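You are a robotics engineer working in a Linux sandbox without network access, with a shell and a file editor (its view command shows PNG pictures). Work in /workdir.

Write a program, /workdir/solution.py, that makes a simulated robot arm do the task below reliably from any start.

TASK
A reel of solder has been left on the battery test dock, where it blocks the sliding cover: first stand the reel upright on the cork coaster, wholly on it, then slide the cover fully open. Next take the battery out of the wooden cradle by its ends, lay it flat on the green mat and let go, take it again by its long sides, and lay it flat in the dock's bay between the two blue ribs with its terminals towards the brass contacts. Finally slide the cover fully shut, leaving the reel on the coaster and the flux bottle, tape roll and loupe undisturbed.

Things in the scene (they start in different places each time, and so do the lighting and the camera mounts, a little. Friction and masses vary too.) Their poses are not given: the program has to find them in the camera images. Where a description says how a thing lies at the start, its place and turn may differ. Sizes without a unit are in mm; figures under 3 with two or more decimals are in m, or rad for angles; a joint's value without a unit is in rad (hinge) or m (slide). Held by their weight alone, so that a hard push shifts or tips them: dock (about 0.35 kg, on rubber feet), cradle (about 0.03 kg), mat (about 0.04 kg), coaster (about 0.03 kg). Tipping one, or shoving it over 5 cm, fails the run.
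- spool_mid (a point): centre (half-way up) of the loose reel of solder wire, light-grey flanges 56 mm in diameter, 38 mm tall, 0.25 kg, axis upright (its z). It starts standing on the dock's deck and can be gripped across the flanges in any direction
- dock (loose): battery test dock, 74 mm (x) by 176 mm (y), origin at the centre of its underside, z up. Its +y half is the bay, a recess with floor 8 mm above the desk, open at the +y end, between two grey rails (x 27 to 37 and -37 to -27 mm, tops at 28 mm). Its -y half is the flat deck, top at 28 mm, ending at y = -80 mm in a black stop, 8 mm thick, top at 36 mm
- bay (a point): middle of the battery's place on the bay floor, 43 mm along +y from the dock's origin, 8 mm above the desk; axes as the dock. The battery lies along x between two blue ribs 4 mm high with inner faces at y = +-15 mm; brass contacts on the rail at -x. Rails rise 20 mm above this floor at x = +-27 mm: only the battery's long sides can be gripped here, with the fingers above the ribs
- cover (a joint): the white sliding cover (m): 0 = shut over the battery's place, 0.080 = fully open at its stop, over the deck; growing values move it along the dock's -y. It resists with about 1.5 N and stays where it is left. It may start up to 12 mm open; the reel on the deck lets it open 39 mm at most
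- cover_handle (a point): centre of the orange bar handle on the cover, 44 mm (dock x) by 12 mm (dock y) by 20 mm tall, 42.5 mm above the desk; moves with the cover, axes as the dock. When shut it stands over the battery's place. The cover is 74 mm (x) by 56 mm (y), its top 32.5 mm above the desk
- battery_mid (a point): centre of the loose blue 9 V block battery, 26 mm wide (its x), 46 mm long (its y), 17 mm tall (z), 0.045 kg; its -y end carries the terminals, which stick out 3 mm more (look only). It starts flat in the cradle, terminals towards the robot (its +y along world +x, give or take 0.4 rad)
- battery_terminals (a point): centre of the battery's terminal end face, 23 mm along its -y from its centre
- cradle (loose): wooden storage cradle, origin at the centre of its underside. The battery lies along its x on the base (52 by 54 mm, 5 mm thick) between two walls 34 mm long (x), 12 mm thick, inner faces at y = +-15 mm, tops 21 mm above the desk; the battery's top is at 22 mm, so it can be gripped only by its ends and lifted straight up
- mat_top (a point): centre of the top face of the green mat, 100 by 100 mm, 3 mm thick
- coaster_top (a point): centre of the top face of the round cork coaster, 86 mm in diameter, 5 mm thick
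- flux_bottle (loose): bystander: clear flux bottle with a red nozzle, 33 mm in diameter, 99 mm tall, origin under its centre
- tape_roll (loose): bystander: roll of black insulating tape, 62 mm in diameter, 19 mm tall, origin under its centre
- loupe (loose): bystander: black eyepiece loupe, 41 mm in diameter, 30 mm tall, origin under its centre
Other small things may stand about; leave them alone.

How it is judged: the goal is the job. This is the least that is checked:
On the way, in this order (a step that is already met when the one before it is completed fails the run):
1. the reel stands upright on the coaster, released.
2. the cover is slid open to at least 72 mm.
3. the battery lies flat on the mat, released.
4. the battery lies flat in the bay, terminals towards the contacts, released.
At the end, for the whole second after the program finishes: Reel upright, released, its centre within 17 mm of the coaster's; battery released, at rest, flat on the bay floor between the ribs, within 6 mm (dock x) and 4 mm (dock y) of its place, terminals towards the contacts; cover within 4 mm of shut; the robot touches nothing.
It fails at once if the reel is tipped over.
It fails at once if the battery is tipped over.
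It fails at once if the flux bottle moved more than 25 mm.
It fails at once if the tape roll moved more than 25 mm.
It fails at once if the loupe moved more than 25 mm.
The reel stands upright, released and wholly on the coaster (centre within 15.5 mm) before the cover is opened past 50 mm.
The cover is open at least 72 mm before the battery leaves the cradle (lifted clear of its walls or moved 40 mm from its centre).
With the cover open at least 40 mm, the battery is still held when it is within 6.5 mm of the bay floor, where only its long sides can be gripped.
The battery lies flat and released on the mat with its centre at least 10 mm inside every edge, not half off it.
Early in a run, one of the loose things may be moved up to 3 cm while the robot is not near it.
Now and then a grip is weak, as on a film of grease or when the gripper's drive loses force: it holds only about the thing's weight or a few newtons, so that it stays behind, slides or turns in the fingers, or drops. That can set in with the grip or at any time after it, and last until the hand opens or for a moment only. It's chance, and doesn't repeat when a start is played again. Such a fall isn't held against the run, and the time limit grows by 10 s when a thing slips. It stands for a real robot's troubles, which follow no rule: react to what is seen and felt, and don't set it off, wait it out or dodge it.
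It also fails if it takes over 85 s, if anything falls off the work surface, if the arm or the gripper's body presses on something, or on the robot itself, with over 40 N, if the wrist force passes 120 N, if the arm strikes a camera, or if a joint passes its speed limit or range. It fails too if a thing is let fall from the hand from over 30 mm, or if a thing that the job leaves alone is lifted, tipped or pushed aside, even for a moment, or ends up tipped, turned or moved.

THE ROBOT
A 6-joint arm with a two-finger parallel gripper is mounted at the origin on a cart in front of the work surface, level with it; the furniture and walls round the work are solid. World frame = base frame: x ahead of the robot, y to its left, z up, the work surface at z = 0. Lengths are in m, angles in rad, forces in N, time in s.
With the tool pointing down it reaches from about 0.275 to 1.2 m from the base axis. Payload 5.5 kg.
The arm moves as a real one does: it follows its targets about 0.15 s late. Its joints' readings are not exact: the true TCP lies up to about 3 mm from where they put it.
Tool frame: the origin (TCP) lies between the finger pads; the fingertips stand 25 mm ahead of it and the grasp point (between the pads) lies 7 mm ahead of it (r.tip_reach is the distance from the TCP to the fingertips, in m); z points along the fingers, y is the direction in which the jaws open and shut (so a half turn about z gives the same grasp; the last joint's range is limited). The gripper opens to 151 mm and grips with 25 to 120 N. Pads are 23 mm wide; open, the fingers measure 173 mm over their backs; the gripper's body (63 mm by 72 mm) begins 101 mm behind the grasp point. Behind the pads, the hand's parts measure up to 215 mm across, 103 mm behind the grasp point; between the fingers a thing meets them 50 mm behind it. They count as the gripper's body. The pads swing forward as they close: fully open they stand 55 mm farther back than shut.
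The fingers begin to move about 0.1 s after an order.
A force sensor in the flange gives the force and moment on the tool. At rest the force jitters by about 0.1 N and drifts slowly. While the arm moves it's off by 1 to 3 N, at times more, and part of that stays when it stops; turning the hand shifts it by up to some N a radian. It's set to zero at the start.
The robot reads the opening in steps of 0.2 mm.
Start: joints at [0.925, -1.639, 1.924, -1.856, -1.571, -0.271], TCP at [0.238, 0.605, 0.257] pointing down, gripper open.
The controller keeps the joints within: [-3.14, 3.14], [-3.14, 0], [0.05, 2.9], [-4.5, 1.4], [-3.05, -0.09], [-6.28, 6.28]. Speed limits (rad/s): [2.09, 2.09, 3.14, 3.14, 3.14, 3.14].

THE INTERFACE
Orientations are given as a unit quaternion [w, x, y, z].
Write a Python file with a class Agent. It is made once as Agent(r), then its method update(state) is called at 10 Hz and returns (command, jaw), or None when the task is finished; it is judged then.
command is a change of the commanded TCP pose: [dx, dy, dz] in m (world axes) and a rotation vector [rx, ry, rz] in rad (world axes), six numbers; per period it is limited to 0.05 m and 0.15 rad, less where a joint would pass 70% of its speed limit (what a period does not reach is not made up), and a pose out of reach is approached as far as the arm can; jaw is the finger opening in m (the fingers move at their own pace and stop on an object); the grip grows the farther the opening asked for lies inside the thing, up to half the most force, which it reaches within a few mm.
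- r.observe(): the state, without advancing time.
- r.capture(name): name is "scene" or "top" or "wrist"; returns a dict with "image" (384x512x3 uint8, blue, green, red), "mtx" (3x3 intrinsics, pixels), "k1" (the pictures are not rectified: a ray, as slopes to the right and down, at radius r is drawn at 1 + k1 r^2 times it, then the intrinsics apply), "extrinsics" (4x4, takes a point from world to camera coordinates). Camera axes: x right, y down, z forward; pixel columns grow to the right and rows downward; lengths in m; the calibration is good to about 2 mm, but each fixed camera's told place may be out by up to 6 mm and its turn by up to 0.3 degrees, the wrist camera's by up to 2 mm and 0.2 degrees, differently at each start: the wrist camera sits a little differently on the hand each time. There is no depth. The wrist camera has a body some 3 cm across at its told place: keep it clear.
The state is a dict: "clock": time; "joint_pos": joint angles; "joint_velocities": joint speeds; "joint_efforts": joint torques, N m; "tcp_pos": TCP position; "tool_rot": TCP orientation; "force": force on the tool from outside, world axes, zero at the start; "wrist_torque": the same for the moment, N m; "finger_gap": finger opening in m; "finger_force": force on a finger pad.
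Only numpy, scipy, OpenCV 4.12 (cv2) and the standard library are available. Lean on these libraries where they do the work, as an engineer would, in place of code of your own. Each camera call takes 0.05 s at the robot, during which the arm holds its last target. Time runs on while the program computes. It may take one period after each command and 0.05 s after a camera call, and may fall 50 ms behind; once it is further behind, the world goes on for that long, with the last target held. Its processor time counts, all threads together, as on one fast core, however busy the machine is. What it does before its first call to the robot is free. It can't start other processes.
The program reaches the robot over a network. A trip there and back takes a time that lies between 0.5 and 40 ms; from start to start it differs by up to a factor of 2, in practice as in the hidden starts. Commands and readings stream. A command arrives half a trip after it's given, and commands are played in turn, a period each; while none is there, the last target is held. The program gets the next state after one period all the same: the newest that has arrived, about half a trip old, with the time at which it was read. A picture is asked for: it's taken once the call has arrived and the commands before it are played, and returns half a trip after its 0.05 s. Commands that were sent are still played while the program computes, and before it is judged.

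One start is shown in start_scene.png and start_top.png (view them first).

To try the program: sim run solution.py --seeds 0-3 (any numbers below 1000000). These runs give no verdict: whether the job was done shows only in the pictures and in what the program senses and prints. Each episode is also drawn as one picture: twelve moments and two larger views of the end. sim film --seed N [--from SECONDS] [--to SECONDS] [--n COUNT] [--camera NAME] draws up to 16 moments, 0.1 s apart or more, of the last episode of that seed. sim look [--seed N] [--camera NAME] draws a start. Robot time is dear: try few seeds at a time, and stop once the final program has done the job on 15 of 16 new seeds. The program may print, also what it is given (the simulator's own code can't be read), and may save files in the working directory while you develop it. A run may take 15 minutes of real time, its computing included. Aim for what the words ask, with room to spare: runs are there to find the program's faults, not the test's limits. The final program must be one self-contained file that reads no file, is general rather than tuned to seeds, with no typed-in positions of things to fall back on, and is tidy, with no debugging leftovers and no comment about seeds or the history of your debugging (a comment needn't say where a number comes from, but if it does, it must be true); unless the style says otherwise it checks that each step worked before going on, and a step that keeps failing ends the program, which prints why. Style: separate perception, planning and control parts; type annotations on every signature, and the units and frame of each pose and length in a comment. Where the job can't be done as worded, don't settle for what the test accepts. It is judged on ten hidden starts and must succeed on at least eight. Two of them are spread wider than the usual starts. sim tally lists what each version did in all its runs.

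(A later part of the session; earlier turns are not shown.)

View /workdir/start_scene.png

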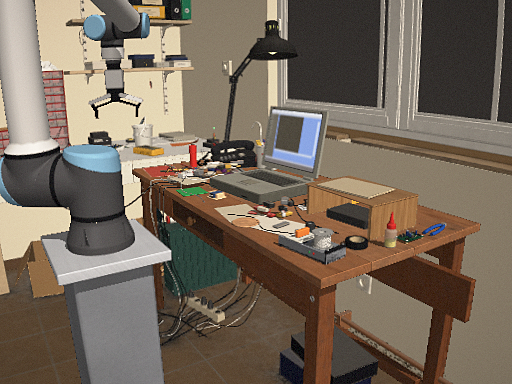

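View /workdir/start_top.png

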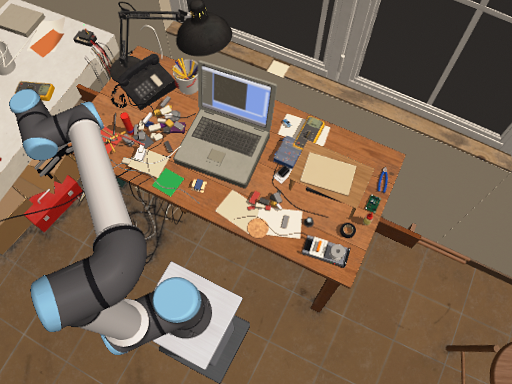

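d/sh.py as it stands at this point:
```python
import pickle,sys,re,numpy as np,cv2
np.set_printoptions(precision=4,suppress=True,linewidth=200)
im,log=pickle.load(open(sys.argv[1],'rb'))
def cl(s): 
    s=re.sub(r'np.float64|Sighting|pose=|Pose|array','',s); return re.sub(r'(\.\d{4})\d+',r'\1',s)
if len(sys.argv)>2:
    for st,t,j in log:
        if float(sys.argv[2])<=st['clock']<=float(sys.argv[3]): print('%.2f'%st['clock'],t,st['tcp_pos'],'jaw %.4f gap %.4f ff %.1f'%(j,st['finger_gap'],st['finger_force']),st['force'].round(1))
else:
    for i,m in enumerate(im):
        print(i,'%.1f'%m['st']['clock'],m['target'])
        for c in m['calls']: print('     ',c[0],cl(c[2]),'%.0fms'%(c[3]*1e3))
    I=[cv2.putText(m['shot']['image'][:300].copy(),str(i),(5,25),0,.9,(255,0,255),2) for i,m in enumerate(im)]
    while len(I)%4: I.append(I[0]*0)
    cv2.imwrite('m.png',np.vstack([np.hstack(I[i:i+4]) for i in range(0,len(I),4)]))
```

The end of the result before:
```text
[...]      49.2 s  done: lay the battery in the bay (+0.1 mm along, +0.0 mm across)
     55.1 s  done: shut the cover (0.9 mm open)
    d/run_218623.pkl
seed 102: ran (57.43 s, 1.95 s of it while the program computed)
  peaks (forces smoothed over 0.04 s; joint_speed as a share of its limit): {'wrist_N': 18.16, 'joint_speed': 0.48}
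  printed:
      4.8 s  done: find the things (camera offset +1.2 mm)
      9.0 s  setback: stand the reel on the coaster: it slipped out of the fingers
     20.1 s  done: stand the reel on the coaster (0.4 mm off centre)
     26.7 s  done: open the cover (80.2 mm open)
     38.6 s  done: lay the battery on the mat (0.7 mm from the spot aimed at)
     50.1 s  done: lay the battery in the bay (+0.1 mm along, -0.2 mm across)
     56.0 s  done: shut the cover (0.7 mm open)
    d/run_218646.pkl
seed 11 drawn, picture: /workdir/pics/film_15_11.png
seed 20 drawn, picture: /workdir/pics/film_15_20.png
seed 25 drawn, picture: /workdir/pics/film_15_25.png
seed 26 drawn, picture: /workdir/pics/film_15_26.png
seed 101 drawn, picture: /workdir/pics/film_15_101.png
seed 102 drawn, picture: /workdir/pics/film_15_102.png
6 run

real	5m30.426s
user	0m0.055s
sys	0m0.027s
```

```bash
cd /workdir/d; python3 sh.py run_218529.pkl | grep -B1 find_dock; cp m.png m2.png; python3 sh.py run_218529.pkl 19.3 22.2;  python3 sh.py run_218517.pkl | tail -42; python3 sh.py run_218517.pkl 7.3 8.6; python3 sh.py run_218517.pkl 54.5 57; python3 sh.py run_218517.pkl 60.8 62
```

View /workdir/d/m.png

```text
      camera_shift 0.0008 19ms
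      find_dock None 202ms
--
      camera_shift 0.0010 15ms
      find_dock ((xy=([ 0.4520  , -0.3306]), z=(0.0005), yaw=(0.2738), cover=(0.0026)), score=0.7814) 282ms
--
7 18.4 [ 0.3751 -0.3523  0.14    0.2738]
      find_dock ((xy=([ 0.4527, -0.3324  ]), z=(0.0016), yaw=(0.2747), cover=(0.0023)), score=0.7967) 264ms
8 23.5 [ 0.3758 -0.3541  0.14    0.2738]
      find_dock ((xy=([ 0.4551, -0.3398 ]), z=(0.0019), yaw=(-2.8675), cover=(0.0134)), score=0.8225) 263ms
9 24.2 [ 0.3782 -0.3615  0.14    0.274 ]
      find_dock ((xy=([ 0.4529, -0.3324 ]), z=(0.0011), yaw=(0.2750), cover=(0.0800)), score=0.7939) 215ms
10 28.1 [ 0.376  -0.3541  0.14    0.274 ]
      find_dock ((xy=([ 0.4552, -0.3399]), z=(0.0022), yaw=(-2.8673), cover=(0.0136)), score=0.8435) 290ms
11 28.9 [ 0.3783 -0.3616  0.14    0.2742]
      find_dock ((xy=([ 0.4553, -0.3399]), z=(0.0009), yaw=(-2.8674), cover=(0.0135)), score=0.8496) 291ms
12 33.8 [ 0.3783 -0.3616  0.14    0.2742]
      find_dock ((xy=([ 0.4528, -0.3315]), z=(0.0021), yaw=(0.2757), cover=(0.0151)), score=0.8210) 334ms
13 34.5 [ 0.3759 -0.3533  0.14    0.2757]
      find_dock ((xy=([ 0.4528, -0.3314]), z=(0.0019), yaw=(0.2755), cover=(0.0149)), score=0.8644) 291ms
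14 39.4 [ 0.3759 -0.3532  0.14    0.2757]
      find_dock ((xy=([ 0.4529, -0.3316]), z=(0.0014), yaw=(0.2770), cover=(0.0799)), score=0.8796) 371ms
--
21 58.5 [ 0.3701 -0.3328  0.1439  0.277 ]
      find_dock ((xy=([ 0.4530, -0.3317]), z=(0.0025), yaw=(0.2773), cover=(0.0795)), score=0.8333) 287ms
--
22 63.7 [ 0.3702 -0.3329  0.14    0.277 ]
      find_dock ((xy=([ 0.4530, -0.3316]), z=(0.0019), yaw=(0.2772), cover=(0.0796)), score=0.7824) 1215ms
--
23 65.2 [ 0.3761 -0.3536  0.14    0.2772]
      find_dock ((xy=([ 0.4552, -0.3390]), z=(0.0022), yaw=(-2.8670), cover=(0.0137)), score=0.8619) 296ms
24 69.6 [ 0.3783 -0.3609  0.14    0.2772]
      find_dock ((xy=([ 0.4569, -0.3447  ]), z=(0.0017), yaw=(0.2750), cover=(0.0799)), score=0.8611) 226ms
25 70.2 [ 0.38   -0.3665  0.14    0.275 ]
      find_dock ((xy=([ 0.4591 , -0.3520]), z=(0.0020), yaw=(-2.8689), cover=(0.0134)), score=0.8252) 270ms
26 74.6 [ 0.3822 -0.3738  0.14    0.275 ]
      find_dock ((xy=([ 0.4609, -0.3577]), z=(0.0017), yaw=(0.2737), cover=(0.0799)), score=0.8564) 329ms
27 75.2 [ 0.3839 -0.3794  0.14    0.2737]
      find_dock ((xy=([ 0.4608, -0.3577]), z=(0.0013), yaw=(0.2731), cover=(0.0799)), score=0.8402) 283ms
28 80.3 [ 0.3839 -0.3794  0.14    0.2737]
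      find_dock ((xy=([ 0.4608, -0.3570]), z=(0.0017), yaw=(0.2739), cover=(0.0010)), score=0.8480) 296ms
19.30 [ 0.4418 -0.2933  0.092   0.2747] [ 0.4378 -0.2976  0.1299] jaw 0.0280 gap 0.0279 ff 0.0 [ 8.2 -0.8  1. ]
19.40 [ 0.4418 -0.2933  0.0893  0.2747] [ 0.4409 -0.2946  0.116 ] jaw 0.0280 gap 0.0279 ff 0.0 [ 6.2 -1.5  1.6]
19.50 [ 0.4418 -0.2933  0.0875  0.2747] [ 0.4415 -0.2936  0.1018] jaw 0.0280 gap 0.0279 ff 0.0 [ 7.3 -1.1 -1.2]
19.60 [ 0.4418 -0.2933  0.083   0.2747] [ 0.4415 -0.2932  0.0932] jaw 0.0280 gap 0.0279 ff 0.0 [ 7.8 -1.  -0.4]
19.70 [ 0.4418 -0.2933  0.0772  0.2747] [ 0.4417 -0.2932  0.0893] jaw 0.0280 gap 0.0279 ff 0.0 [ 7.3 -1.4  0.1]
19.80 [ 0.4418 -0.2933  0.0712  0.2747] [ 0.4418 -0.2933  0.0858] jaw 0.0280 gap 0.0279 ff 0.0 [ 7.1 -1.2  0.8]
19.90 [ 0.4418 -0.2933  0.0665  0.2747] [ 0.4418 -0.2934  0.0809] jaw 0.0280 gap 0.0279 ff 0.0 [ 6.7 -1.5  0.7]
20.00 [ 0.4418 -0.2933  0.0643  0.2747] [ 0.4418 -0.2933  0.0753] jaw 0.0280 gap 0.0279 ff 0.0 [ 7.2 -1.1 -0.3]
20.10 [ 0.4418 -0.2933  0.0643  0.2747] [ 0.4418 -0.2933  0.0701] jaw 0.0280 gap 0.0279 ff 0.0 [ 6.3 -1.2  0.4]
20.20 [ 0.4418 -0.2933  0.0643  0.2747] [ 0.4417 -0.2932  0.0664] jaw 0.0030 gap 0.0279 ff 0.0 [ 6.8 -1.6 -0.6]
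20.30 [ 0.4418 -0.2933  0.0643  0.2747] [ 0.4417 -0.2932  0.0648] jaw 0.0030 gap 0.0279 ff 0.0 [ 6.7 -0.9  0.4]
20.40 [ 0.4418 -0.2933  0.0643  0.2747] [ 0.4417 -0.2933  0.0644] jaw 0.0030 gap 0.0177 ff 0.0 [ 6.6 -1.1  0.5]
20.50 [ 0.4418 -0.2933  0.0643  0.2747] [ 0.4421 -0.294   0.065 ] jaw 0.0030 gap 0.0072 ff 61.4 [ 3.1 -1.3 10.3]
20.60 [ 0.4422 -0.2949  0.0643  0.2747] [ 0.442  -0.294   0.0649] jaw 0.0030 gap 0.0072 ff 61.5 [ 3.5 -1.7 11.8]
20.70 [ 0.4434 -0.2992  0.0643  0.2747] [ 0.442  -0.2941  0.0649] jaw 0.0030 gap 0.0072 ff 61.5 [ 3.  -1.1 12.2]
20.80 [ 0.4452 -0.3056  0.0643  0.2747] [ 0.4422 -0.2948  0.0649] jaw 0.0030 gap 0.0072 ff 61.6 [ 2.8 -0.5 12.3]
20.90 [ 0.4475 -0.3137  0.0643  0.2747] [ 0.443  -0.2975  0.0649] jaw 0.0030 gap 0.0072 ff 61.6 [ 1.  -0.7 12.7]
21.00 [ 0.4501 -0.3228  0.0643  0.2747] [ 0.4443 -0.3024  0.0649] jaw 0.0030 gap 0.0072 ff 61.6 [ 1.7 -0.8 12.8]
21.10 [ 0.4528 -0.3324  0.0643  0.2747] [ 0.4462 -0.3091  0.0649] jaw 0.0030 gap 0.0072 ff 61.6 [ 2.7 -0.7 12.7]
21.20 [ 0.4554 -0.3418  0.0643  0.2747] [ 0.4485 -0.3173  0.0649] jaw 0.0030 gap 0.0072 ff 61.6 [ 0.6 -0.6 11.6]
21.30 [ 0.4579 -0.3506  0.0643  0.2747] [ 0.4511 -0.3264  0.0649] jaw 0.0030 gap 0.0072 ff 61.6 [ 1.6 -0.3 12.6]
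21.40 [ 0.4601 -0.3582  0.0643  0.2747] [ 0.4537 -0.3358  0.0649] jaw 0.0030 gap 0.0072 ff 61.7 [ 1.1 -1.5 12.1]
21.50 [ 0.4617 -0.364   0.0643  0.2747] [ 0.4563 -0.345   0.065 ] jaw 0.0030 gap 0.0072 ff 61.7 [ 1.8 -0.1 11.6]
21.60 [ 0.4626 -0.3674  0.0643  0.2747] [ 0.4586 -0.3533  0.065 ] jaw 0.0030 gap 0.0072 ff 61.7 [ 1.5 -0.8 12.1]
21.70 [ 0.4628 -0.3681  0.0643  0.2747] [ 0.4605 -0.3602  0.0651] jaw 0.0030 gap 0.0072 ff 61.8 [ 1.2 -1.4 12.6]
21.80 [ 0.4628 -0.3681  0.0643  0.2747] [ 0.4619 -0.3652  0.0651] jaw 0.0030 gap 0.0072 ff 61.8 [ 1.5 -1.9 12.8]
21.90 [ 0.4628 -0.3681  0.0643  0.2747] [ 0.4626 -0.3677  0.065 ] jaw 0.0212 gap 0.0072 ff 61.8 [ 0.7 -1.5 13.7]
22.00 [ 0.4628 -0.3681  0.0643  0.2747] [ 0.4628 -0.3684  0.065 ] jaw 0.0212 gap 0.0072 ff 62.6 [ 0.1  2.7 18.7]
22.10 [ 0.4628 -0.3681  0.0643  0.2747] [ 0.4628 -0.3681  0.0645] jaw 0.0212 gap 0.0174 ff 0.0 [ 6.9 -1.3  0. ]
22.20 [ 0.4628 -0.3681  0.0713  0.2747] [ 0.4628 -0.368   0.0643] jaw 0.0212 gap 0.0212 ff 0.0 [ 6.7 -1.5  0.4]
      terminal_evidence 0.5146 0ms
11 29.9 [0.4753 0.1774 0.0321 1.5467]
      find_held -0.0001 12ms
12 31.6 [0.4626 0.282  0.14   1.745 ]
      find_mat ((xy=([0.4533, 0.3569]), z=0.0, yaw=0.0, cover=0.0), score=0.7522) 8ms
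      find_held -0.0001 12ms
13 37.2 [0.3746 0.3431 0.14   0.1742]
      fit_battery ((xy=([0.4513 , 0.3583]), z=(0.003), yaw=(0.1721), cover=(0.0)), score=1.0) 16ms
      find_battery ((xy=([0.4513 , 0.3583]), z=(0.003), yaw=(0.1721), cover=(0.0)), score=1.0) 20ms
      terminal_evidence 0.7703 0ms
14 37.7 [0.3725 0.3446 0.14   0.1722]
      fit_battery ((xy=([0.4512, 0.3583]), z=(0.003), yaw=(0.1776), cover=(0.0)), score=1.0) 24ms
      find_battery ((xy=([0.4512, 0.3583]), z=(0.003), yaw=(0.1776), cover=(0.0)), score=1.0) 24ms
      terminal_evidence 0.7168 0ms
15 39.9 [0.4513 0.3584 0.0349 0.1776]
      find_held 0.0005 8ms
16 43.7 [ 0.353  -0.3046  0.1439  0.1742]
      find_dock ((xy=([ 0.4355, -0.3118]), z=(0.0007), yaw=(0.1737), cover=(0.0798)), score=0.7777) 319ms
      find_held -0.0001 12ms
17 49.0 [ 0.353  -0.3046  0.14    0.1742]
      find_dock ((xy=([ 0.4366 , -0.3193]), z=(0.0058), yaw=(-2.9678), cover=(0.0152)), score=0.7392) 234ms
18 49.9 [ 0.3616 -0.3544  0.14    0.1742]
      find_dock ((xy=([ 0.4355, -0.3119]), z=(-0.0005), yaw=(0.1773), cover=(0.0800)), score=0.8564) 217ms
19 50.8 [ 0.353  -0.3046  0.14    0.1742]
      find_dock ((xy=([ 0.4367, -0.3193]), z=(0.0059), yaw=(-2.9672), cover=(0.0152)), score=0.7730) 212ms
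20 51.9 [ 0.3617 -0.3544  0.14    0.1742]
      find_dock ((xy=([ 0.4355, -0.3119]), z=(-0.0001), yaw=(0.1761), cover=(0.0799)), score=0.8564) 324ms
21 52.9 [ 0.353  -0.3046  0.14    0.1742]
      find_dock ((xy=([ 0.4357, -0.3118]), z=(8.8980e-05), yaw=(0.1769), cover=(0.0799)), score=0.7546) 317ms
      fit_battery ((xy=([ 0.4283, -0.2696]), z=(0.008), yaw=(0.1844), cover=(0.0)), score=0.6551) 16ms
22 53.8 [ 0.357 -0.326  0.14   0.177]
      find_dock ((xy=([ 0.4367, -0.3198]), z=(0.0008), yaw=(-2.9669), cover=(0.0143)), score=0.8159) 272ms
23 58.2 [ 0.358  -0.3339  0.14    0.177 ]
      find_dock ((xy=([ 0.4396, -0.3337]), z=(0.0023), yaw=(-2.9685), cover=(0.0145)), score=0.7822) 290ms
24 59.0 [ 0.3608 -0.3475  0.14    0.173 ]
      find_dock ((xy=([ 0.4383, -0.3259]), z=(4.6964e-05), yaw=(0.1730), cover=(0.0801)), score=0.7847) 321ms
25 63.6 [ 0.3595 -0.3397  0.14    0.173 ]
      find_dock ((xy=([ 0.4386, -0.3263]), z=(5.6182e-05), yaw=(0.1743), cover=(0.0798)), score=0.7870) 243ms
26 68.3 [ 0.3599 -0.3402  0.14    0.1744]
      find_dock ((xy=([ 0.4387, -0.3266]), z=(0.0001), yaw=(0.1746), cover=(0.0775)), score=0.7754) 268ms
27 73.3 [ 0.36   -0.3405  0.14    0.1744]
      find_dock ((xy=([ 0.4383, -0.3258]), z=(0.0004), yaw=(0.1744), cover=(0.0016)), score=0.7967) 239ms
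7.36 [ 0.446  -0.3598  0.0609  0.1743] [ 0.446  -0.3598  0.0671] jaw 0.0720 gap 0.0720 ff 0.0 [-2.1  1.8 -0.7]
7.46 [ 0.446  -0.3598  0.0609  0.1743] [ 0.446  -0.3597  0.0633] jaw 0.0470 gap 0.0720 ff 0.0 [-2.4  1.1 -0.1]
7.56 [ 0.446  -0.3598  0.0609  0.1743] [ 0.4459 -0.3597  0.0615] jaw 0.0470 gap 0.0720 ff 0.0 [-2.4  1.4  0.5]
7.66 [ 0.446  -0.3598  0.0609  0.1743] [ 0.446  -0.3597  0.0611] jaw 0.0470 gap 0.0630 ff 0.0 [-2.3  1.3  0.5]
7.76 [ 0.446  -0.3598  0.0609  0.1743] [ 0.4463 -0.3602  0.0615] jaw 0.0470 gap 0.0535 ff 61.3 [-3.4  3.6  8.6]
7.86 [ 0.446  -0.3598  0.0655  0.1743] [ 0.4463 -0.3602  0.0615] jaw 0.0470 gap 0.0535 ff 61.4 [-3.1  3.4  9.7]
8.04 [ 0.446  -0.3598  0.0773  0.1743] [ 0.4461 -0.36    0.0612] jaw 0.0470 gap 0.0548 ff 18.5 [-1.8  0.5 -0.2]
8.14 [ 0.446  -0.3598  0.0936  0.1743] [ 0.4459 -0.3597  0.0629] jaw 0.0470 gap 0.0548 ff 15.5 [-1.6  0.9 -2.5]
8.24 [ 0.446  -0.3598  0.1116  0.1743] [ 0.4458 -0.3595  0.0696] jaw 0.0470 gap 0.0548 ff 11.0 [-2.7  1.1 -1.7]
8.34 [ 0.4459 -0.3595  0.1286  0.1742] [ 0.4459 -0.3596  0.0819] jaw 0.0470 gap 0.0540 ff 14.7 [-2.5  1.5 -1.7]
8.44 [ 0.4459 -0.3595  0.1341  0.1742] [ 0.446  -0.3598  0.0979] jaw 0.0720 gap 0.0471 ff 0.0 [-3.1  0.9 -0.7]
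8.54 [ 0.4433 -0.3599  0.1408  0.1742] [ 0.4461 -0.3599  0.115 ] jaw 0.0720 gap 0.0471 ff 0.0 [-2.5  0.6  0.2]
54.56 [ 0.4417 -0.3481  0.1042  0.1746] [ 0.4248 -0.3442  0.1384] jaw 0.0280 gap 0.0279 ff 0.0 [-1.2  1.3  1.5]
54.66 [ 0.4417 -0.3481  0.0916  0.1746] [ 0.4361 -0.3471  0.1304] jaw 0.0280 gap 0.0279 ff 0.0 [-0.5  0.9  2.6]
54.76 [ 0.4417 -0.3481  0.0893  0.1746] [ 0.4404 -0.3481  0.1166] jaw 0.0280 gap 0.0279 ff 0.0 [-1.5  0.6  0.9]
54.86 [ 0.4417 -0.3481  0.0875  0.1746] [ 0.4414 -0.3481  0.1022] jaw 0.0280 gap 0.0279 ff 0.0 [-2.   1.7 -0.9]
54.96 [ 0.4417 -0.3481  0.083   0.1746] [ 0.4415 -0.3478  0.0934] jaw 0.0280 gap 0.0279 ff 0.0 [-2.4  1.4 -0.4]
55.06 [ 0.4417 -0.3481  0.0772  0.1746] [ 0.4416 -0.348   0.0895] jaw 0.0280 gap 0.0279 ff 0.0 [-2.2  1.7  0.2]
55.16 [ 0.4417 -0.3481  0.0712  0.1746] [ 0.4418 -0.3481  0.0861] jaw 0.0280 gap 0.0279 ff 0.0 [-2.7  2.1  0.9]
55.26 [ 0.4417 -0.3481  0.0665  0.1746] [ 0.4418 -0.3482  0.0814] jaw 0.0280 gap 0.0279 ff 0.0 [-2.7  2.   0.9]
55.36 [ 0.4417 -0.3481  0.0643  0.1746] [ 0.4418 -0.3481  0.0758] jaw 0.0280 gap 0.0279 ff 0.0 [-3.3  1.9  0.3]
55.46 [ 0.4417 -0.3481  0.0643  0.1746] [ 0.4417 -0.3481  0.0704] jaw 0.0280 gap 0.0279 ff 0.0 [-2.7  2.   0.5]
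55.56 [ 0.4417 -0.3481  0.0643  0.1746] [ 0.4417 -0.348   0.0666] jaw 0.0030 gap 0.0279 ff 0.0 [-2.8  1.2  0.7]
55.66 [ 0.4417 -0.3481  0.0643  0.1746] [ 0.4417 -0.348   0.0649] jaw 0.0030 gap 0.0279 ff 0.0 [-1.9  1.6  0.5]
55.76 [ 0.4417 -0.3481  0.0643  0.1746] [ 0.4417 -0.3481  0.0644] jaw 0.0030 gap 0.0189 ff 0.0 [-2.3  1.7  0.5]
55.86 [ 0.4417 -0.3481  0.0643  0.1746] [ 0.4419 -0.3483  0.0648] jaw 0.0030 gap 0.0072 ff 60.9 [-7.5  9.4 19.7]
55.96 [ 0.442  -0.3498  0.0643  0.1746] [ 0.4419 -0.3483  0.0648] jaw 0.0030 gap 0.0072 ff 60.9 [-7.4  8.5 17.8]
56.06 [ 0.4427 -0.3537  0.0643  0.1746] [ 0.4419 -0.3483  0.0649] jaw 0.0030 gap 0.0072 ff 60.9 [-7.6  8.7 18. ]
56.16 [ 0.4435 -0.3582  0.0643  0.1746] [ 0.442  -0.3489  0.0648] jaw 0.0030 gap 0.0072 ff 61.3 [-7.1 11.9 20.6]
56.26 [ 0.4441 -0.3615  0.0643  0.1746] [ 0.4427 -0.3512  0.0648] jaw 0.0030 gap 0.0072 ff 61.1 [-4.7 12.  19.1]
56.36 [ 0.4442 -0.3622  0.0643  0.1746] [ 0.4434 -0.3549  0.0649] jaw 0.0030 gap 0.0072 ff 61.0 [-4.1 11.5 18.3]
56.46 [ 0.4442 -0.3622  0.0643  0.1746] [ 0.444  -0.3586  0.0649] jaw 0.0030 gap 0.0072 ff 61.0 [-4.2 11.2 18. ]
56.56 [ 0.4442 -0.3622  0.0643  0.1746] [ 0.4445 -0.361   0.0649] jaw 0.0212 gap 0.0072 ff 61.0 [-4.  11.3 18.3]
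56.66 [ 0.4442 -0.3622  0.0643  0.1746] [ 0.4446 -0.3618  0.0648] jaw 0.0212 gap 0.0072 ff 61.0 [-4.2 11.8 19.2]
56.76 [ 0.4442 -0.3622  0.0643  0.1746] [ 0.4443 -0.3621  0.0644] jaw 0.0212 gap 0.0162 ff 0.0 [-2.4  1.8  0.9]
56.86 [ 0.4442 -0.3622  0.0713  0.1746] [ 0.4442 -0.3622  0.0643] jaw 0.0212 gap 0.0212 ff 0.0 [-2.5  1.5  1. ]
56.96 [ 0.4442 -0.3622  0.0883  0.1746] [ 0.4442 -0.3621  0.0643] jaw 0.0212 gap 0.0212 ff 0.0 [-2.2  1.7  0.3]
60.88 [ 0.4447 -0.3625  0.0643  0.173 ] [ 0.4446 -0.3624  0.0649] jaw 0.0030 gap 0.0279 ff 0.0 [-2.3  2.2  0.6]
60.98 [ 0.4447 -0.3625  0.0643  0.173 ] [ 0.4447 -0.3625  0.0644] jaw 0.0030 gap 0.0189 ff 0.0 [-2.2  1.8  0.4]
61.08 [ 0.4447 -0.3625  0.0643  0.173 ] [ 0.4449 -0.3627  0.0648] jaw 0.0030 gap 0.0072 ff 60.8 [-7.2 10.2 21.4]
61.17 [ 0.4444 -0.361   0.0643  0.173 ] [ 0.4449 -0.3627  0.0649] jaw 0.0030 gap 0.0072 ff 60.9 [-7.6  9.6 19.6]
61.27 [ 0.4437 -0.3567  0.0643  0.173 ] [ 0.4449 -0.3627  0.0649] jaw 0.0030 gap 0.0072 ff 60.9 [-7.5  9.1 19.1]
61.38 [ 0.4425 -0.3502  0.0643  0.173 ] [ 0.4448 -0.3623  0.065 ] jaw 0.0030 gap 0.0072 ff 61.1 [-5.   0.9 11.3]
61.48 [ 0.4411 -0.3421  0.0643  0.173 ] [ 0.4444 -0.3602  0.065 ] jaw 0.0030 gap 0.0072 ff 61.3 [-4.3 -0.2  9.1]
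61.58 [ 0.4448 -0.3623  0.065   0.173 ] [ 0.4436 -0.3555  0.065 ] jaw 0.0030 gap 0.0072 ff 61.3 [-4.8 -0.6  8.4]
61.67 [ 0.4448 -0.3623  0.065   0.173 ] [ 0.4425 -0.3492  0.065 ] jaw 0.0030 gap 0.0072 ff 61.4 [-5.   2.4 10.5]
61.77 [ 0.4448 -0.3623  0.065   0.173 ] [ 0.4431 -0.3527  0.065 ] jaw 0.0030 gap 0.0072 ff 61.3 [-7.1  3.1  7.1]
61.88 [ 0.4448 -0.3623  0.065   0.173 ] [ 0.4443 -0.3595  0.0652] jaw 0.0030 gap 0.0070 ff 61.4 [-4.7  2.   4.6]
61.98 [ 0.4448 -0.3623  0.065   0.173 ] [ 0.4447 -0.3618  0.0652] jaw 0.0210 gap 0.0070 ff 61.5 [-4.9  2.2  5.4]
```

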